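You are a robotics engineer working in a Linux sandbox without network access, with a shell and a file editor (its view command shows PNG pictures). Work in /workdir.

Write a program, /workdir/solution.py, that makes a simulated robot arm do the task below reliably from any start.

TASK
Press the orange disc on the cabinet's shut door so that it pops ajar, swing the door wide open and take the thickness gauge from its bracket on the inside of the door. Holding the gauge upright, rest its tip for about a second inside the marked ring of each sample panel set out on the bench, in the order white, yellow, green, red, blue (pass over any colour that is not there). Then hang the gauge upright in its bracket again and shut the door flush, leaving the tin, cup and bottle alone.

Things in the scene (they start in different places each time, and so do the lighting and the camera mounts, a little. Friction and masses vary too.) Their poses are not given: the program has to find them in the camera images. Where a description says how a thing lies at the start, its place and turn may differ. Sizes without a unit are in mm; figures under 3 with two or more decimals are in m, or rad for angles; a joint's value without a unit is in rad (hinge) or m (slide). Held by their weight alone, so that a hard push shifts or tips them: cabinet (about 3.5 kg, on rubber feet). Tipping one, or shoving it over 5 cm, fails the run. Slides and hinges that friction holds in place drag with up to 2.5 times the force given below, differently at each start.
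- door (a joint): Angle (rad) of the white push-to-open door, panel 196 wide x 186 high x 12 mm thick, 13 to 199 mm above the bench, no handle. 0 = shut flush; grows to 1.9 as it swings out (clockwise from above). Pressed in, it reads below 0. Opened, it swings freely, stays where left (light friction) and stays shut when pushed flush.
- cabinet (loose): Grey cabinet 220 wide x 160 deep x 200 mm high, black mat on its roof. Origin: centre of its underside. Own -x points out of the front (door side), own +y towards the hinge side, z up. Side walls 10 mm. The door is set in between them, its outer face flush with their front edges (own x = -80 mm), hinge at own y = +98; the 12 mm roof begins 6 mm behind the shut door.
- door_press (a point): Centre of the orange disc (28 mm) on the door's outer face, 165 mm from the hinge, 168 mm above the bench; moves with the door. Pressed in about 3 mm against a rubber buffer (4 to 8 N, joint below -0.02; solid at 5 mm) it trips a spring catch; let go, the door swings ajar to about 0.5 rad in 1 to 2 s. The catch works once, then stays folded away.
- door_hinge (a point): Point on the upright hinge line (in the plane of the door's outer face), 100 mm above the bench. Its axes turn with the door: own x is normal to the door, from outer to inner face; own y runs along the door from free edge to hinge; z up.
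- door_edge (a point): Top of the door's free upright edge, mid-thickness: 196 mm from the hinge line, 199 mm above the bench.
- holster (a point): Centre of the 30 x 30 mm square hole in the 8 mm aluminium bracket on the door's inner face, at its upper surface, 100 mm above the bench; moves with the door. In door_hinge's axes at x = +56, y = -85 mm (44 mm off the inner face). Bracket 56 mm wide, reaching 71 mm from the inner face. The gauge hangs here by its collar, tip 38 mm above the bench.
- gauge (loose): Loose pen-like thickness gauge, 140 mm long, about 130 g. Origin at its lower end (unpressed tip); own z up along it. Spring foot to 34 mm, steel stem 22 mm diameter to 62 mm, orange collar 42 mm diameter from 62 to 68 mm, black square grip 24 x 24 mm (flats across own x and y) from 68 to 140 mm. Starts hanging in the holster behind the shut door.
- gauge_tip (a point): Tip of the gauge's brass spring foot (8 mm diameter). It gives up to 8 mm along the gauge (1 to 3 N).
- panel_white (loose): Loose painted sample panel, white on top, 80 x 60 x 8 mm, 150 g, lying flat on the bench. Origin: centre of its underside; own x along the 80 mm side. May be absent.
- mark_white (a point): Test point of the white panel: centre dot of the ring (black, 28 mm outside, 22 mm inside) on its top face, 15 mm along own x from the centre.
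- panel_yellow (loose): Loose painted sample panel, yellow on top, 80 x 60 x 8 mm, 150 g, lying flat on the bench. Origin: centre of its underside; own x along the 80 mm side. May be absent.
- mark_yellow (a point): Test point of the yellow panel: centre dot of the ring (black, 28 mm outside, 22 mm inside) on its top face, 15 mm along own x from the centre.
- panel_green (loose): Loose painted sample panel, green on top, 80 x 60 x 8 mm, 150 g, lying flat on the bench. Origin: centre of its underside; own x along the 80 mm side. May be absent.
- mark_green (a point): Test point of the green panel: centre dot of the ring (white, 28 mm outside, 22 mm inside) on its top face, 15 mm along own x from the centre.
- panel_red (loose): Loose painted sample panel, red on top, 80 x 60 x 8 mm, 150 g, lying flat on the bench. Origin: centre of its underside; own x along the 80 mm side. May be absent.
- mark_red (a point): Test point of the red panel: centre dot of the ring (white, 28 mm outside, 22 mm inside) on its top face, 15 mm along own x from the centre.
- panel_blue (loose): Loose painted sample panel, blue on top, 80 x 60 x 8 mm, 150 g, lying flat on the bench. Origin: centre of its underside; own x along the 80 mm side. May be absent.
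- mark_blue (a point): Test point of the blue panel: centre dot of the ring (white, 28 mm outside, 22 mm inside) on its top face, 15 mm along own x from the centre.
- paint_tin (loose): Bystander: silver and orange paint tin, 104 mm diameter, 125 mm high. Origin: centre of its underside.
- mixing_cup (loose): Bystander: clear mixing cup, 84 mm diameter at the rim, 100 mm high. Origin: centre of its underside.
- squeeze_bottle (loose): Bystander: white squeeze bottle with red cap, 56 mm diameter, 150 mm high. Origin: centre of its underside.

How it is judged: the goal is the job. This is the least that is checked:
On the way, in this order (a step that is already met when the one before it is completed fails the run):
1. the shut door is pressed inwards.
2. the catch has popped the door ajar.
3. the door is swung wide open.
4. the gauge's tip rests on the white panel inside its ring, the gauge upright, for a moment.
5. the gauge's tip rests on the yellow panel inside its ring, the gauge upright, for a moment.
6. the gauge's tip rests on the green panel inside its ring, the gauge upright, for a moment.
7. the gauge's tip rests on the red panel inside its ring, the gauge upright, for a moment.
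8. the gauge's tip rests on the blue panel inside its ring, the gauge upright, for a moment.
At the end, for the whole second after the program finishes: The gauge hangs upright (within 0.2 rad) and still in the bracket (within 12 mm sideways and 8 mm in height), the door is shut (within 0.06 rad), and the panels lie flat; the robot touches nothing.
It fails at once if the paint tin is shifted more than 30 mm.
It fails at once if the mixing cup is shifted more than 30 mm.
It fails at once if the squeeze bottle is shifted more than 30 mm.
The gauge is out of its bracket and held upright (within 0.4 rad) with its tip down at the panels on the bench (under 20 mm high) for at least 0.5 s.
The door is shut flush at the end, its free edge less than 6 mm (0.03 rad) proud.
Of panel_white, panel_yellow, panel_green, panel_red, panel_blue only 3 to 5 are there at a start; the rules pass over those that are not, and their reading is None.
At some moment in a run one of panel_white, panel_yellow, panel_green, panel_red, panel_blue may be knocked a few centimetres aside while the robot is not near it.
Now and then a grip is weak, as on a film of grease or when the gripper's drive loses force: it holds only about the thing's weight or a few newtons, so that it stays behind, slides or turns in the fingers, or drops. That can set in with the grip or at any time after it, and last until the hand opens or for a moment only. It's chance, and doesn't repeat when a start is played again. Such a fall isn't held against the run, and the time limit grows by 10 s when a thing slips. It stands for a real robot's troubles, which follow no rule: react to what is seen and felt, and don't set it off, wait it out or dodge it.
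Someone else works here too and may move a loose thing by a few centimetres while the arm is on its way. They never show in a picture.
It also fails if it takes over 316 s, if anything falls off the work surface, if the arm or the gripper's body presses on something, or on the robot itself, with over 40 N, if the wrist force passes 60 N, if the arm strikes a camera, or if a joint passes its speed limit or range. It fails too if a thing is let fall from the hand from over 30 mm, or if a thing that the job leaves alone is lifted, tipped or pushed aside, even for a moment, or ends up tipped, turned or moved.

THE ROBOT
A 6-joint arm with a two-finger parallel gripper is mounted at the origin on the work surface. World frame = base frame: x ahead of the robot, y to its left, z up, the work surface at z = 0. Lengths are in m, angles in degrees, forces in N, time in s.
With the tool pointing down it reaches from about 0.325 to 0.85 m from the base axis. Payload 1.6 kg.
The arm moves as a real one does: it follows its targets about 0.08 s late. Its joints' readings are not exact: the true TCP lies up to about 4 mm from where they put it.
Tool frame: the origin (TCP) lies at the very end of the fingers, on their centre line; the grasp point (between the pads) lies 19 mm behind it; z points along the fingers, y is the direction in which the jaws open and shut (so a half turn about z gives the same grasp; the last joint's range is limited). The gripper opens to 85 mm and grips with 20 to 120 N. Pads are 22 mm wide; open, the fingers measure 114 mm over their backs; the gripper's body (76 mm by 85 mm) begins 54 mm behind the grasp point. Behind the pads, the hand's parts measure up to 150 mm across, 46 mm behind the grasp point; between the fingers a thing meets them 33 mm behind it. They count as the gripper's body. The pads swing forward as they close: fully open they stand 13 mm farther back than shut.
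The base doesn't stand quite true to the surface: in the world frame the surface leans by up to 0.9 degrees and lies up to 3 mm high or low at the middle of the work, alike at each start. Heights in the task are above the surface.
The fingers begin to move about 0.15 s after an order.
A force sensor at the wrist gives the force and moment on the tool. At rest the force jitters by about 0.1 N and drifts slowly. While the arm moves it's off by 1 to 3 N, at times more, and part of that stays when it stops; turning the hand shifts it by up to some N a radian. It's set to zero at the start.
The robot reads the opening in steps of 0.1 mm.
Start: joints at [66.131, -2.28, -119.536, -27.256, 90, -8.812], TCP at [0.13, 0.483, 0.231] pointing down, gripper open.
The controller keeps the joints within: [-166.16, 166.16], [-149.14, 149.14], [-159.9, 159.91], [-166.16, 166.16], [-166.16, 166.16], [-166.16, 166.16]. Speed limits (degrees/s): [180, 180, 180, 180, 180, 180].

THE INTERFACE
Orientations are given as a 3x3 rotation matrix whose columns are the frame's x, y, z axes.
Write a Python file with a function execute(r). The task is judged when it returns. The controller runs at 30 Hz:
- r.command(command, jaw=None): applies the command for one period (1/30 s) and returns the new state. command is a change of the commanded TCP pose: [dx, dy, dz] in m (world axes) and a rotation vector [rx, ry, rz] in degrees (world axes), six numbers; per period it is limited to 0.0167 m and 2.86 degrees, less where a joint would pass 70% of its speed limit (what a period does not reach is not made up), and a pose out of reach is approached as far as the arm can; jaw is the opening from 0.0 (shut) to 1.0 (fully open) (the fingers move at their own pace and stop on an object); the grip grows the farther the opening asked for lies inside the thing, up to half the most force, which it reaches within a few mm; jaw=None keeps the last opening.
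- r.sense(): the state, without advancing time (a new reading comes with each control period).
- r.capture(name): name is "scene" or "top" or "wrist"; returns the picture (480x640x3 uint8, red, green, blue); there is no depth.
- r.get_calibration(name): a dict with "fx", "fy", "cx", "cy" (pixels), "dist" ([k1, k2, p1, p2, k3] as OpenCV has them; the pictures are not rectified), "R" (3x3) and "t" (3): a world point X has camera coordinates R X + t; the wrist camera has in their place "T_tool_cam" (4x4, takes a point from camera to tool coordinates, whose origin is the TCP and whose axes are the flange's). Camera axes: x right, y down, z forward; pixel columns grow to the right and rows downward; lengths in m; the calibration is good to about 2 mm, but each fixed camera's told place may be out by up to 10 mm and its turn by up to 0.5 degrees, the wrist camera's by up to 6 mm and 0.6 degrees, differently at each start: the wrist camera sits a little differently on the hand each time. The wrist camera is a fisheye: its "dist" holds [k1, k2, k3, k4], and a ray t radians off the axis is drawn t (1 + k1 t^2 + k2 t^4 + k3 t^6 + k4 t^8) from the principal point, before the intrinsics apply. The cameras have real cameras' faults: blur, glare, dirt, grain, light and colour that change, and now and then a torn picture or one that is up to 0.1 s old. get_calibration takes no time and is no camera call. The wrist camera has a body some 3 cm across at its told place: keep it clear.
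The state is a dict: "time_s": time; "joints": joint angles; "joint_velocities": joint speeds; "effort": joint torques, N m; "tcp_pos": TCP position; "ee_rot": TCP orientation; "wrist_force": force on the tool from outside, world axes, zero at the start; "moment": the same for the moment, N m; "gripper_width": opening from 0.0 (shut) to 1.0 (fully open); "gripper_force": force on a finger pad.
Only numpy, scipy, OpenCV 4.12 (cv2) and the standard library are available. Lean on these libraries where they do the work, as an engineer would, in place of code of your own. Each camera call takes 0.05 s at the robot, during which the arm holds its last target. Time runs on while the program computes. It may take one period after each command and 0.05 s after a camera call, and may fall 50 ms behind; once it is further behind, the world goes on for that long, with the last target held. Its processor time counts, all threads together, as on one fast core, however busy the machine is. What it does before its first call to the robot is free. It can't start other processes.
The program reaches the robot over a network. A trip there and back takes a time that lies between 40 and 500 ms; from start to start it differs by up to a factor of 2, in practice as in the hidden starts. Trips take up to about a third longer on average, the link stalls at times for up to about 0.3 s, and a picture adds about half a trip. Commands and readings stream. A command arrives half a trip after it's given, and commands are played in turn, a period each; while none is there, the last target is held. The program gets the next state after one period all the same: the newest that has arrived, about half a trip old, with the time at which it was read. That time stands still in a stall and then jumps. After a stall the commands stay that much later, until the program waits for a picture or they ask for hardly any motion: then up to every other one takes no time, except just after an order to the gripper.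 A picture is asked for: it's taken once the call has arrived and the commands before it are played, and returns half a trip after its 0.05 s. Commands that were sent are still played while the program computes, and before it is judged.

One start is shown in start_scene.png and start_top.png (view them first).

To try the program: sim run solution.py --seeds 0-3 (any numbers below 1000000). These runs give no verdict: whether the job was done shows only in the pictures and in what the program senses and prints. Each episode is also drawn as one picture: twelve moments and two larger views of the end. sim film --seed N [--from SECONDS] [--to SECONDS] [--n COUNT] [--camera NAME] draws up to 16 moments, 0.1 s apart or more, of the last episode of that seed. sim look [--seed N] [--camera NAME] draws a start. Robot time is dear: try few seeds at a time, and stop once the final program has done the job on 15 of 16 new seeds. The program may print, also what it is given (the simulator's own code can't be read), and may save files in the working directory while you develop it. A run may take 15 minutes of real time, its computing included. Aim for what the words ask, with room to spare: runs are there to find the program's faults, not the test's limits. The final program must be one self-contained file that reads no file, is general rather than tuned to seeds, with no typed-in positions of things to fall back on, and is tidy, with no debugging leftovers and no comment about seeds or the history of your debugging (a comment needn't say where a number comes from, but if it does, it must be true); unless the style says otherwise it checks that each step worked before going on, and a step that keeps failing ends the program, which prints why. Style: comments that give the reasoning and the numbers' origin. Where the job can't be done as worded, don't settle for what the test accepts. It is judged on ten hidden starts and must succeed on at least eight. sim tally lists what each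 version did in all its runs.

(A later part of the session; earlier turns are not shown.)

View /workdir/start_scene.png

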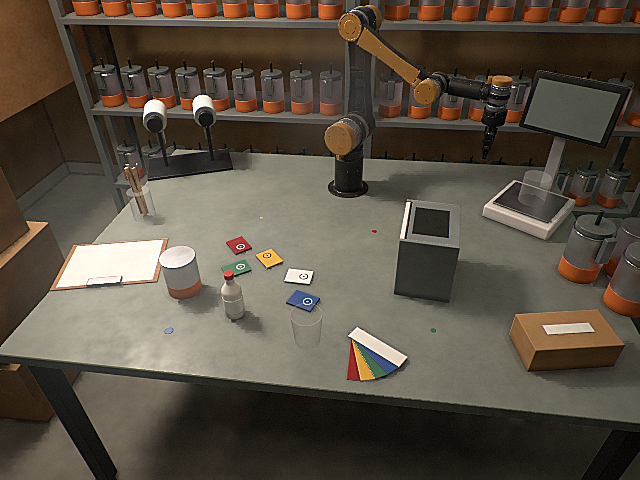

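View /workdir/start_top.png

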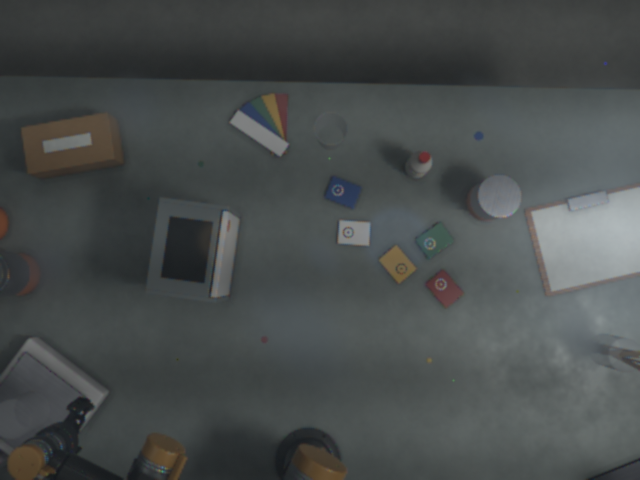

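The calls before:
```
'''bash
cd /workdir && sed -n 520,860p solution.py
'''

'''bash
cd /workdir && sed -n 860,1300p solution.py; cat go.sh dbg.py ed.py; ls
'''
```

```text

    def score(rows):
        outlines = tcp + np.array([Grip(*row).in_tool(outline) for row in rows]) @ axes.T
        rims, bands, tops = np.split(outlines, [len(RIM), len(RIM) + len(BANDS)], axis=1)
        total = view.support(rims, ORANGE) + view.support(bands, DARK)
        if len(tilts) > 1:
            total = (total + 0.7 * view.support(tops, DARK)) * (1 - np.minimum(abs(rows[:, 2]), 0.08))
        return total

    figures, contrast = best_fit(score, alongs, shifts, tilts)
    return Grip(*figures), contrast


# ---------------------------------------------------------------- arm

class Arm:
    """Smooth moves of the commanded pose. The hand's turn is kept as an unwrapped yaw and a
    tilt, so that the last joint never goes the long way round."""

    def __init__(self, robot):
        self.robot = robot
        self.calibration = {name: robot.get_calibration(name) for name in ("top", "wrist")}
        self.mount = np.zeros(6)
        self.state = robot.sense()
        self.adopt_reading()
        self.yaw, self.tilt = bearing(self.axes[:, 0]), 0.0

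    @property
    def tcp(self):
        return np.array(self.state["tcp_pos"])

    @property
    def force(self):
        return np.array(self.state["wrist_force"])

    @property
    def opening(self):
        return self.state["gripper_width"] * FULL_OPENING

    def adopt_reading(self):
        self.target, self.axes = self.tcp, np.array(self.state["ee_rot"])

    def step(self, target, yaw, tilt, opening=None):
        axes = tool_axes(yaw, tilt)
        turn = Rotation.from_matrix(axes @ self.axes.T).as_rotvec(degrees=True)
        jaw = None if opening is None else opening / FULL_OPENING
        self.state = self.robot.command([*(target - self.target), *turn], jaw)
        self.target, self.axes, self.yaw, self.tilt = target, axes, yaw, tilt

    def hold(self, seconds, opening=None):
        """Stand still; returns the mean force meanwhile."""
        forces = []
        for _ in range(max(1, round(seconds / PERIOD))):
            self.step(self.target, self.yaw, self.tilt, opening)
            forces.append(self.force)
        return np.mean(forces, axis=0)

    def settle(self):
        """Wait out the link's delay: until the readings show the arm at rest on its target."""
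        calm = 0
        for _ in range(40):
            self.hold(PERIOD)
            still = np.abs(self.state["joint_velocities"]).max() < 0.6
            calm = calm + 1 if still and np.linalg.norm(self.tcp - self.target) < 0.002 else 0
            if calm == 4:
                return

    def follow(self, path, seconds, limit=None):
        """Run path(0..1) -> (target, yaw, tilt), easing in and out. With a force `limit`, stop
        and return False when the force changes by more than that."""
        start, changes = self.force, [0.0, 0.0]
        for u in np.linspace(0, 1, int(seconds / PERIOD) + 2)[1:]:
            self.step(*path((1 - np.cos(np.pi * u)) / 2))
            changes.append(np.linalg.norm(self.force - start))
            # The jerk after a stall of the link shows as a lone spike, which the median ignores.
            if limit and np.median(changes[-3:]) > limit:
                return False
        return True

    def move(self, target, yaw=None, tilt=None, speed=0.3, limit=None):
        """Move round the base rather than past it, so that long moves stay in reach. The peaks
        (`speed`, 1.4 rad/s) are below what the controller would clip."""
        start = np.r_[np.hypot(*self.target[:2]), bearing(self.target), self.target[2], self.yaw, self.tilt]
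        end = np.r_[np.hypot(*target[:2]), bearing(target), target[2],
                    self.yaw if yaw is None else yaw, self.tilt if tilt is None else tilt]
        distance = np.linalg.norm((end - start)[:3] * [1, max(start[0], end[0]), 1])
        turn = np.linalg.norm((end - start)[3:])
        seconds = max(np.pi / 2 * max(distance / speed, turn / 1.4),
                      np.pi * np.sqrt(distance / 2), 0.3)       # at most 1 m/s^2

        def path(u):
            radius, angle, z, *hand = start + u * (end - start)
            return np.array([radius * np.cos(angle), radius * np.sin(angle), z]), *hand
        return self.follow(path, seconds, limit)

    def creep(self, direction, distance, speed, done):
        """Advance steadily until done(push, tcp), where push is the force against the motion.
        The sensor drifts, so it is zeroed here. Returns whether that happened on the way."""
        self.settle()
        zero, end = self.hold(0.2), self.target + direction * distance
        pushes = [0.0, 0.0]
        steps = int(distance / speed / PERIOD) + 1
        # The last readings arrive up to half a second after the last command.
        for target in [*np.linspace(self.target, end, steps + 1)[1:], *[end] * 15]:
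            self.step(target, self.yaw, self.tilt)
            pushes.append((zero - self.force) @ direction)
            if done(np.median(pushes[-3:]), self.tcp):
                return True
        return False

    def set_jaws(self, opening):
        """Order an opening and wait until the fingers have got there or stopped on something."""
        widths = []
        for _ in range(75):
            self.hold(PERIOD, opening)
            widths.append(self.opening)
            if abs(self.opening - opening) < 0.001 or (len(widths) > 30 and np.ptp(widths[-10:]) < 0.0003):
                return

    def look(self, camera="wrist"):
        self.settle()
        if camera == "top":         # the median of three removes grain and torn pictures
            image = np.median([self.robot.capture(camera) for _ in range(3)], axis=0)
            self.hold(PERIOD)
            return View(image, self.calibration[camera])
        image = self.robot.capture(camera)
        self.hold(PERIOD)
        return View(image, self.calibration[camera], (self.tcp, np.array(self.state["ee_rot"])),
                    self.mount)


# ---------------------------------------------------------------- the job

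class Job:
    def __init__(self, robot):
        self.arm = Arm(robot)
        self.first_view = None      # from the top camera
        self.cabinet = None
        self.angle = 0.0            # the door's
        self.marks = {}             # colour -> centre of the ring
        self.grip = None            # None while the hand is empty
        self.last_known = None       # where the gauge was last felt or seen
        # Over its starting place the hand hides nothing from the top camera.
        self.parking = np.r_[self.arm.target[:2], CLEAR + 0.06]

    def report(self, text):
        print(f"{self.arm.state['time_s']:5.1f} s  {text}")

    def run(self):
        self.survey()
        self.calibrate()
        self.pop_door()
        self.open_door()
        self.gauge_panels()
        self.shut_door()

    # -- finding things

    def survey(self):
        """Find the cabinet and the panels roughly, anywhere in reach."""
        for _ in range(TRIES):
            view = self.first_view = self.arm.look("top")
            cabinet = locate_cabinet(view, REACH_MIDDLE + UP * ROOF, REACH_HALF, np.arange(0, np.pi, 0.1))
            self.marks.update(rings_from_top(view))
            if cabinet and len(self.marks) >= 3:
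                turned = Cabinet(cabinet.pose - [0, 0, 0, np.pi, 0, 0])
                self.cabinet = max(cabinet, turned, key=lambda c: door_gap(view, c))
                self.report("panels: " + ", ".join(c for c in COLOURS if c in self.marks))
                return
        raise Failure("the top camera does not show the cabinet and at least three panels")

    def refind_cabinet(self, view):
        """The cabinet in a wrist view, wherever it has been pushed within 7 cm, or None."""
        c = self.cabinet
        return locate_cabinet(view, c.world(UP * ROOF), 0.15, c.yaw + span(0.36, 0.06), c.pose[4:])

    def calibrate(self):
        """Fit the wrist camera's mount and the cabinet's pose together. A half turn of the hand
        over the mat shows the camera's sideways error; a tilted view shows that along the hand."""
        arm = self.arm
        arm.hold(PERIOD, 0.0)
        arm.move(self.parking)
        arm.settle()
        arm.adopt_reading()         # the first reading is about 1 mm off the controller's target
        for _ in range(TRIES):
            views, guesses = [], []

            def add_view():
                views.append(arm.look())
                self.cabinet = self.refind_cabinet(views[-1]) or self.cabinet
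                guesses.append(self.cabinet)

            for turn in (-np.pi, -np.pi / 2, 0.0):
                yaw = self.cabinet.yaw + turn
                arm.move(self.cabinet.world(UP * (ROOF + 0.07)) - rot_z(yaw)[:, 0] * 0.06, yaw, 0.0)
                add_view()
            self.face_door()
            add_view()
            cabinet, share = fit_mat(views, guesses, [0.01, 0.01, 0.01, 0.05, 0.008, 0.008],
                                     [0.003] * 3 + [0.005] * 3)
            if share > 0.6:
                self.cabinet, arm.mount = cabinet, views[0].mount
                self.report("wrist camera calibrated, cabinet located")
                return
            arm.move(arm.target + UP * 0.05)
        raise Failure("the wrist camera's views of the cabinet do not agree")

    # -- the door

    def fingertip_to(self, angle, point):
        """Pose that puts the shut fingers' leading edge at a point in the hinge's axes."""
        edge = tool_axes(self.cabinet.yaw, PRESS_TILT)[:, 0] * PAD_HALF
        return self.cabinet.door(angle, point) - edge, self.cabinet.yaw, PRESS_TILT

    def face_door(self, back=0.06):
        """Stand `back` in front of the cabinet, above the door's sweep, seeing door and mat."""
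        self.arm.move(*self.fingertip_to(0, [-back, -0.14, 0.235]))

    def read_door(self):
        """Measure the cabinet's pose and the angle of the shut or ajar door from in front."""
        for _ in range(TRIES):
            view = self.arm.look()
            cabinet = self.refind_cabinet(view)
            if cabinet:
                angle, _ = door_angle(view, cabinet, np.arange(-0.03, 0.9, 0.005), disc_side=True)
                if disc_is_at(view, cabinet, angle):
                    self.cabinet, self.angle = cabinet, angle
                    return
        raise Failure("cannot make out the door and its disc")

    def press_disc(self, depth, force):
        """From 5 mm in front of the shut door, press until it has given `depth` or pushes back
        with `force`. At 2.5 mm/s the link's delay adds about 1 mm at most."""
        inward, contact = self.cabinet.axes[:, 0], []

        def pressed(push, tcp):
            if push < 1.0:
                contact[:] = [tcp]
            return push > force or (tcp - contact[0]) @ inward > depth
        return self.arm.creep(inward, 0.016, 0.0025, pressed)

    def pop_door(self):
        arm = self.arm
        for attempt in range(TRIES):
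            arm.move(*self.fingertip_to(0, DISC - [0.025, 0, 0]))
            self.cabinet = self.refind_cabinet(arm.look()) or self.cabinet
            arm.move(*self.fingertip_to(0, DISC - [0.005, 0, 0]), speed=0.04, limit=8)
            # The catch trips at 3.3 mm and 8 N at most; about 15 N would rock the cabinet.
            self.press_disc(0.0038 + 0.0005 * attempt, 9.5 + attempt)
            arm.hold(0.2)
            arm.move(*self.fingertip_to(0, DISC - [0.04, 0, 0]))
            self.face_door(0.15)
            arm.hold(1.0)           # the door takes up to 2 s to swing out
            self.read_door()
            if self.angle > 0.2:
                self.report(f"door popped ajar to {self.angle:.2f} rad")
                return
            self.face_door()
        raise Failure("the door does not pop open")

    def straddling(self, angle, lift=0.0):
        return (self.cabinet.door(angle, STRADDLE + UP * lift),
                self.cabinet.yaw - np.pi / 2 - angle, 0.0)

    def swing_door(self, goal):
        """Lead the door by its top edge. The jaws stay 3 mm wider than the door, so it cannot
        run ahead, and an error in the hinge's place does not drag the cabinet."""
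        arm, start = self.arm, self.angle
        arm.hold(PERIOD, 0.045)
        arm.move(*self.straddling(start, 0.05))
        arm.set_jaws(0.045)
        done = arm.move(*self.straddling(start), speed=0.05, limit=8)
        if done:
            arm.set_jaws(0.015)
            done = arm.follow(lambda u: self.straddling(start + u * (goal - start)),
                              0.8 + 2.4 * abs(goal - start), limit=12)
            self.angle = self.cabinet.yaw - np.pi / 2 - arm.yaw
            arm.settle()
            arm.set_jaws(0.032)
        arm.move(*self.straddling(self.angle, 0.05))
        return done

    def open_door(self):
        # Stop up to 0.1 rad short if the hand would otherwise come too close to the arm's base.
        goal = next((a for a in WIDE_OPEN - np.arange(0, 0.1, 0.02)
                     if np.hypot(*self.straddling(a)[0][:2]) > 0.325), WIDE_OPEN - 0.1)
        for _ in range(TRIES):
            self.swing_door(goal)
            self.read_open_door()
            if self.angle > goal - 0.1:
                self.report(f"door open to {self.angle:.2f} rad")
                return
        raise Failure("the door does not swing wide open")

    def holster(self):
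        return self.cabinet.door(self.angle, HOLSTER)

    def read_open_door(self):
        """Measure the cabinet's pose and the open door's angle from above the doorway, where
        the door, its bracket and the mat are all in front of the fingers."""
        arm = self.arm
        height = CLEAR + (self.grip.along - GRASP_POINT if self.grip else 0.01)
        arm.move(self.cabinet.above_bench(arm.target, height))
        # The door stays about where it was left. Searching only there keeps the cabinet's own
        # front edges from passing for it, and a clear change has to be seen twice.
        angles, expected = self.angle + span(0.35, 0.005), self.angle
        for _ in range(TRIES + 1):
            arm.move(self.cabinet.door(self.angle, [0.13, -0.1, height]),
                     self.cabinet.yaw - self.angle + np.pi / 2 + 0.5, 0.0)
            view = arm.look()
            cabinet = self.refind_cabinet(view)
            if cabinet:
                angle, contrast = door_angle(view, cabinet, angles, disc_side=False)
                if contrast > 1.3:      # an edge that is not there scores about 1
                    if abs(angle - expected) < 0.04:
                        self.cabinet, self.angle = cabinet, angle
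                        return
                    expected = angle
        raise Failure("cannot make out the open door")

    def shut_door(self):
        """Lead the door until the inner finger runs out of room, then push it home."""
        arm = self.arm
        for _ in range(TRIES):
            if self.angle > 0.45 and not self.swing_door(0.35):
                self.read_open_door()
                continue
            arm.hold(PERIOD, 0.0)
            start = self.angle + 0.12
            arm.move(*self.fingertip_to(start, DISC + UP * 0.065))
            arm.move(*self.fingertip_to(start, DISC))
            arm.follow(lambda u: self.fingertip_to(start + u * (0.03 - start), DISC), 1 + 5 * start, limit=8)
            self.press_disc(0.0005, 2.0)    # until the buffer is felt
            # Letting go slowly keeps the buffer from throwing the door open again.
            arm.move(arm.target - self.cabinet.axes[:, 0] * 0.006, speed=0.005)
            arm.move(*self.fingertip_to(0, DISC - [0.04, 0, 0]))
            self.face_door(0.08)
            self.read_door()
            if self.angle < 0.015:  # half of what counts as flush
                self.report(f"door shut ({self.angle:.3f} rad)")
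                return
```

```text
                return
        raise Failure("the door does not stay shut")

    # -- the gauge

    def tip(self):
        return self.arm.target + self.arm.axes @ self.grip.in_tool(np.zeros(3))

    def check_held(self):
        if self.arm.opening < 1.5 * GRIP_HALF:
            raise Dropped
        self.last_known = self.arm.target

    def by_bracket(self):
        """Whether the gauge left the hand near enough to have come down in or on the bracket."""
        return np.linalg.norm((self.last_known - self.holster())[:2]) < 0.1

    def carry(self, tip, yaw=None, **options):
        """Move the upright gauge's tip to a point."""
        yaw = self.arm.yaw if yaw is None else yaw
        done = self.arm.move(self.grip.tcp_for(tip, yaw), yaw, self.grip.tilt, **options)
        self.check_held()
        return done

    def track_grip(self, view):
        """Follow the gauge if it has moved in the fingers. A slide of 3 mm or a turn of
        0.025 rad moves the collar by 1 mm as the camera sees it; two pictures must agree."""
        grip = self.grip
        for confirming in (False, True):
            view = self.arm.look() if confirming else view
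            self.check_held()
            seen, contrast = measure_grip(view, [grip.along], grip.shift + span(0.016, 0.0005), [grip.tilt])
            # A contrast under 1.5 is glare; usable pictures were measured at 1.8 or more.
            if contrast < 1.5 or abs(seen.shift - grip.shift) < 0.001:
                return
        # From the gauge's top meeting the palm to its leaving the pads.
        self.grip, _ = measure_grip(view, FRESH_GRIP + np.arange(-0.009, 0.042, 0.0015),
                                    [grip.shift], span(0.3, 0.02))
        self.report(f"gauge moved in the fingers: {1000 * (self.grip.along - FRESH_GRIP):.0f} mm down, "
                    f"turned {self.grip.tilt:.2f} rad")

    def check_grip(self, view):
        """Small moves are made up for; a larger one means that the grip cannot be trusted."""
        self.track_grip(view)
        if abs(self.grip.along - FRESH_GRIP) > 0.007 or abs(self.grip.tilt) > 0.07:
            raise Slipped

    def hanging_gauge(self):
        """Look down on the bracket: the gauge's tip and yaw, or None if it is not there."""
        arm = self.arm
        arm.hold(PERIOD, 0.055)
        arm.move(self.holster() + UP * 0.11, self.cabinet.yaw - self.angle, 0.0)
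        for _ in range(2):
            found = find_hanging_gauge(arm.look(), self.holster(), arm.yaw)
            if found:
                return found
        return None

    def take_gauge(self, tip, yaw):
        """Grip the gauge square on its flats (the pads would jam on its corners rather than
        turn it) and draw it out of the bracket."""
        arm, grip = self.arm, Grip(FRESH_GRIP)
        arm.move(grip.tcp_for(tip + UP * 0.055, yaw), yaw)
        arm.set_jaws(0.045)
        if not arm.move(grip.tcp_for(tip, yaw), speed=0.06, limit=8):
            raise Dropped
        arm.set_jaws(0.01)
        self.check_held()
        # While the collar still rests on the bracket, only the shift across the pads is unknown.
        self.grip, _ = measure_grip(arm.look(), [FRESH_GRIP], span(0.008, 0.0005), [0.0])
        # Checked just over the hole, where a sliding gauge drops back in.
        self.carry(self.tip() + UP * (COLLAR + 0.015), speed=0.08)
        self.check_grip(arm.look())
        self.carry(self.cabinet.above_bench(self.tip(), CLEAR))
        self.report("gauge taken")

    def insert(self):
        """Lower the gauge into the hole until its collar lands. The stem's shoulder catches on
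        the hole's edge when more than 4 mm out, and the tip when more than 11 mm. The doubtful
        direction is across the pads, so that is where the hole is then felt for."""
        arm = self.arm
        for probe in (0.0, 0.005, -0.005, 0.012, -0.012):
            seat = self.cabinet.door(self.angle, HOLSTER + [probe, 0, -COLLAR])
            self.carry(np.r_[seat[:2], self.tip()[2]], speed=0.05)
            if self.carry(seat + UP * 0.007, speed=0.025, limit=4.5):
                arm.creep(-UP, 0.012, 0.005, lambda push, tcp: push > 1.2)
            short = (arm.tcp - self.grip.tcp_for(seat, arm.yaw))[2]
            # Back to the height at which the contact was felt, or clear of what blocks the way.
            arm.move(np.r_[arm.target[:2], arm.tcp[2] + (0.0005 if short < 0.012 else 0.013)])
            if short < 0.012:
                return True
        return False

    def hang_gauge(self):
        arm = self.arm
        for attempt in range(TRIES):
            if attempt or np.linalg.norm((self.tip() - self.holster())[:2]) > 0.015:
                self.read_open_door()
                self.check_held()
                self.carry(self.cabinet.above_bench(self.holster(), CLEAR), self.cabinet.yaw - self.angle)
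            if abs(self.grip.tilt) < 0.5:       # a gauge from the bench is not seen from above
                hole = self.holster()
                if not self.carry(np.r_[hole[:2], min(self.tip()[2], hole[2] + 0.045)], speed=0.06, limit=6):
                    continue
                self.track_grip(arm.look())
            if self.carry(self.holster() + UP * 0.012, speed=0.06, limit=6) and self.insert():
                arm.set_jaws(0.045)
                self.grip = None
                arm.move(self.cabinet.above_bench(arm.target, CLEAR))
                return
        raise Failure("the gauge does not go into its bracket")

    # -- the panels

    def find_mark(self, colour):
        """Measure a ring with the wrist camera, allowing for its panel having been knocked."""
        for _ in range(TRIES):
            view = self.arm.look()
            self.check_grip(view)
            place = pick_ring(find_rings(view, self.marks[colour], 0.14, 0.001), colour, self.marks)
            if place is not None:
                self.marks[colour] = self.cabinet.above_bench(place, PANEL_TOP)
                return self.marks[colour]
            # The hand hides the bench on the side away from the camera: draw back that way.
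            self.carry(self.cabinet.above_bench(self.tip(), TRAVEL + PANEL_TOP))
            self.carry(self.tip() - self.arm.axes[:, 0] * 0.045)
        raise Failure(f"cannot see the {colour} panel's ring")

    def hover(self, mark, height):
        """Across at the present height, then down: never slanting through a bystander."""
        if np.linalg.norm((mark - self.tip())[:2]) > 0.02:
            self.carry(np.r_[mark[:2], self.tip()[2]], bearing(mark))
        self.carry(mark + UP * height)

    def rest_tip(self, mark):
        """Rest the tip on a mark for a second; returns whether the foot's spring was felt."""
        arm = self.arm
        if not self.carry(mark + UP * 0.012, speed=0.08, limit=5):
            return False
        arm.settle()
        free = arm.hold(0.1)
        if not arm.creep(-UP, 0.024, 0.008, lambda push, tcp: push > 0.8):
            return False
        # The foot starts to give at 1 N; 3 mm on from there it is near the middle of its travel.
        arm.move(np.r_[arm.target[:2], arm.tcp[2] - 0.003])
        load = (arm.hold(1.0) - free)[2]
        return load > 0.7

    def gauge_panel(self, colour):
        self.marks[colour] = self.cabinet.above_bench(self.marks[colour], PANEL_TOP)
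        self.hover(self.marks[colour], TRAVEL)
        mark = self.find_mark(colour)
        for _ in range(TRIES + 2):
            self.hover(mark, HOVER)
            aim = self.find_mark(colour)
            if np.linalg.norm(aim - self.tip() + UP * HOVER) > 0.01:
                mark = aim          # the panel was moved on the way down
                continue
            felt = self.rest_tip(aim)
            self.carry(aim + UP * HOVER)
            mark = self.find_mark(colour)
            if felt and np.linalg.norm(mark - aim) < 0.004:
                self.report(f"{colour} panel gauged")
                return
        raise Failure(f"the tip does not come to rest in the {colour} ring")

    # -- a fallen gauge

    def look_at_lying_gauge(self, place, heading, yaw, height):
        """Collar and heading of the lying gauge, from the wrist camera straight above it. The
        top camera can mistake one end for the other, so both ways round are tried."""
        arm = self.arm
        above = place - rot_z(yaw)[:, 0] * 0.075    # the camera sits 75 mm from the hand's axis
        arm.move(self.cabinet.above_bench(above, arm.target[2]), yaw, 0.0)
        arm.move(self.cabinet.above_bench(above, height))
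        view = arm.look()
        x, y, z = self.cabinet.above_bench(place, COLLAR_RADIUS)
        headings = heading + np.r_[span(0.48, 0.08), np.pi + span(0.48, 0.08)]
        pose, _ = best_fit(lambda rows: lying_score(view, rows) + 0.01, x + span(0.036, 0.003),
                           y + span(0.036, 0.003), [z], headings)
        if lying_score(view, pose[None])[0] < LYING_MATCH:
            raise Dropped
        return pose[:3], pose[3]

    def clear_spot(self):
        """Where to lay the gauge, tip pointing round the base, for the leaning hand to reach
        it: near the base (bystanders stand farther out), away from panels, door and cabinet."""
        marks = np.array(list(self.marks.values()))
        walls = np.vstack([self.cabinet.door(self.angle, DOOR_OUTLINE[:, 0]), self.holster(),
                           self.cabinet.world(rectangle(0.08, 0.11, 0, 6)[:, 0])])

        def room(spot):
            forward = rot_z(bearing(spot) + np.pi / 2)[:, 0]
            gauge, hand = (spot + np.linspace(back, 0.07, 12)[:, None] * forward for back in (-0.09, -0.25))
            # A panel reaches 63 mm from its mark, the hand 75 mm from its middle.
            return min(cdist(gauge[:, :2], marks[:, :2]).min() - 0.063 - 2 * GRIP_HALF,
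                       cdist(hand[:, :2], walls[:, :2]).min() - 0.075)

        # Of the spots with 2 cm to spare, the one closest in front of the base.
        spots = [rot_z(angle)[:, 0] * radius for angle in span(0.8, 0.05)
                 for radius in np.arange(0.4, 0.56, 0.025)]
        return max(spots, key=lambda spot: (min(room(spot), 0.02), -np.hypot(spot[0], 1.5 * spot[1])))

    def pick_up_fallen_gauge(self):
        """Pick the gauge up so that it can be held upright. That takes a hand leaning far over
        along the gauge, for which there may be no room where it fell: so it is first moved,
        with the hand upright, to a clear spot."""
        arm = self.arm
        arm.move(np.r_[arm.target[:2], self.parking[2]])
        arm.move(self.parking, bearing(self.parking))
        view = arm.look("top")
        score, place, heading = find_fallen_gauge(
            view, self.first_view, self.cabinet.above_bench(REACH_MIDDLE, COLLAR_RADIUS))
        if score < LYING_MATCH:
            raise Failure("the gauge is neither in its bracket nor to be seen on the bench")
        self.last_known = place
        rings = rings_from_top(view)
        self.marks.update({colour: rings[colour] for colour in self.marks if colour in rings})

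        # Of the two grips a half turn apart, take the one with the camera more towards the
        # base, where nothing tall stands, if the last joint's range allows.
        turns = wrap(heading + np.array([0, np.pi]) - bearing(place))
        turn = max(turns[abs(turns) < 2.0], key=abs)
        place, heading = self.look_at_lying_gauge(place, heading, bearing(place) + turn, CLEAR)
        reverse = np.pi if np.cos(heading - arm.yaw) < 0 else 0.0
        yaw = arm.yaw + wrap(heading + reverse - arm.yaw)
        # The fingers take the grip just beyond its stripe, and stay above any panel beside it.
        grasp = self.cabinet.above_bench(place - rot_z(heading)[:, 0] * 0.033, PANEL_TOP + 0.003)
        short = self.grip_lying(grasp, yaw, 0.0)

        spot = self.clear_spot()
        heading = bearing(spot) + np.pi / 2
        grasp = self.cabinet.above_bench(spot - rot_z(heading)[:, 0] * 0.033, PANEL_TOP + 0.003)
        arm.move(np.r_[grasp[:2], arm.target[2]], heading - reverse)
        self.check_held()
        # Let go 4 mm up: the bench's height is known to about 3 mm, and it does not give.
        arm.move(grasp + UP * (short + 0.004), speed=0.2)
        arm.set_jaws(0.045)
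        arm.move(grasp + UP * TRAVEL)

        place, heading = self.look_at_lying_gauge(spot, heading, heading, TRAVEL)
        if np.cos(heading - arm.yaw) < 0:   # laid the wrong way round: start over
            raise Dropped
        # The grasp point lies 8 mm above the gauge's axis, so the fingertips miss the bench.
        grip = Grip(0.112, -0.008, PICK_TILT - LYING_PITCH - np.pi / 2)
        to_tip = rot_z(heading) @ [np.cos(LYING_PITCH), 0, np.sin(LYING_PITCH)]
        tip = place + to_tip * (COLLAR + COLLAR_TOP) / 2
        self.grip_lying(tip - tool_axes(heading, PICK_TILT) @ grip.in_tool(np.zeros(3)), heading, PICK_TILT)
        self.grip = grip
        self.report("gauge picked up from the bench")

    def grip_lying(self, tcp, yaw, tilt):
        """Come straight down on the lying gauge, grip it and lift it above everything. Returns
        how far short of `tcp` the fingers were stopped."""
        arm = self.arm
        arm.move(np.r_[tcp[:2], arm.target[2]], yaw, tilt)
        arm.set_jaws(0.045)
        if not arm.move(tcp + UP * 0.03, speed=0.15, limit=6):
            arm.move(self.cabinet.above_bench(tcp, CLEAR))
            raise Failure("the gauge has fallen where there is no room for the hand")
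        touched = arm.creep(-UP, 0.03, 0.012, lambda push, _: push > 2)
        short = arm.tcp[2] + 0.002 - tcp[2] if touched else 0.0
        arm.move(tcp + UP * short)
        arm.set_jaws(0.01)
        arm.move(self.cabinet.above_bench(tcp, CLEAR + 0.02), speed=0.2)
        self.check_held()
        return short

    def gauge_panels(self):
        """Take the gauge round the panels and hang it up. After a slip it is hung up and
        gripped afresh, as the bracket is the one place where it stays upright by itself; after
        a drop it is first fetched from the bench. Work goes on at the panel that was next."""
        waiting = [colour for colour in COLOURS if colour in self.marks]
        self.last_known = self.holster()
        for _ in range(5 * TRIES):
            try:
                if self.grip:
                    self.hang_gauge()
                elif not (found := self.by_bracket() and self.hanging_gauge()):
                    self.pick_up_fallen_gauge()
                elif waiting:
                    self.take_gauge(*found)
                    while waiting:
                        self.gauge_panel(waiting[0])
                        self.carry(self.marks[waiting.pop(0)] + UP * TRAVEL)
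                else:
                    self.report("gauge hangs in its bracket")
                    return
            except Slipped:
                self.report("hanging the gauge up for a new grip")
            except Dropped:
                self.report("the gauge is not in the hand")
                self.grip = None
                self.arm.set_jaws(0.045)
                if self.by_bracket():
                    self.read_open_door()   # the falling gauge may have struck it
        raise Failure("the gauge keeps slipping out of the grip")


def execute(r):
    cv2.setNumThreads(1)            # all threads' time counts, and these pictures are small
    job = Job(r)
    try:
        job.run()
        job.report("done")
    except Failure as reason:
        job.report(f"stopped: {reason}")
cat solution.py $2 harness.py > dev.py; sim run dev.py --seeds $1
from solution import *
import pickle
from mont import mont
np.set_printoptions(precision=4,suppress=True,linewidth=200)
def load(n):
    V,L=pickle.load(open(f'd/r{n}.pkl','rb'))
    for d in V: d['v']=View(d['im'],d['cal'],d['tool'],d['mount'])
    return V,L
def crop(v,P,k=7,size=(480,600),txt='',draw=True,g=.7):
    I=cv2.resize(((v.rgb[...,::-1]/255)**g*255).astype('u1'),None,fx=k,fy=k,interpolation=cv2.INTER_CUBIC);u=v.project(P.reshape(-1,3))
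    if draw:
      for p in u: cv2.circle(I,tuple(((p+.5)*k-.5).round().astype(int)),2,(0,255,0),-1)
    I=cv2.getRectSubPix(I,size,tuple(map(float,(u.max(0)+u.min(0))/2*k)));cv2.putText(I,txt,(3,20),0,.7,(255,0,255),2);return I
def sub(*pairs,f='solution.py'):
    s=open(f).read()
    for a,b in zip(pairs[::2],pairs[1::2]):
        assert s.count(a)==1,(s.count(a),a)
        s=s.replace(a,b)
    open(f,'w').write(s)
def between(a,b,new,f='solution.py'):
    s=open(f).read(); i=s.index(a); j=s.index(b,i)
    open(f,'w').write(s[:i]+new+s[j:])
a0.py
a1.py
a10.py
a11.py
a12.py
a13.py
a14.py
a15.py
a16.py
a17.py
a18.py
a19.py
a2.py
a20.py
a3.py
a4.py
a5.py
a6.py
a7.py
a8.py
a9.py
d
dbg.py
dev.py
droptest.py
ed.py
f1.png
f2.png
f3.png
fault.py
fault.tpl
go.sh
gof.sh
harness.py
lib0.py
log.txt
m1.png
m2.png
m3.png
mont.py
p0.py
p1.py
p1b.py
p2.py
p2b.py
pics
run300.log
solution.py
solution_dbg.py
start_scene.png
start_top.png
t.png
t2.png
tops
v1.py
v11.py
v12.py
vis0.py
```

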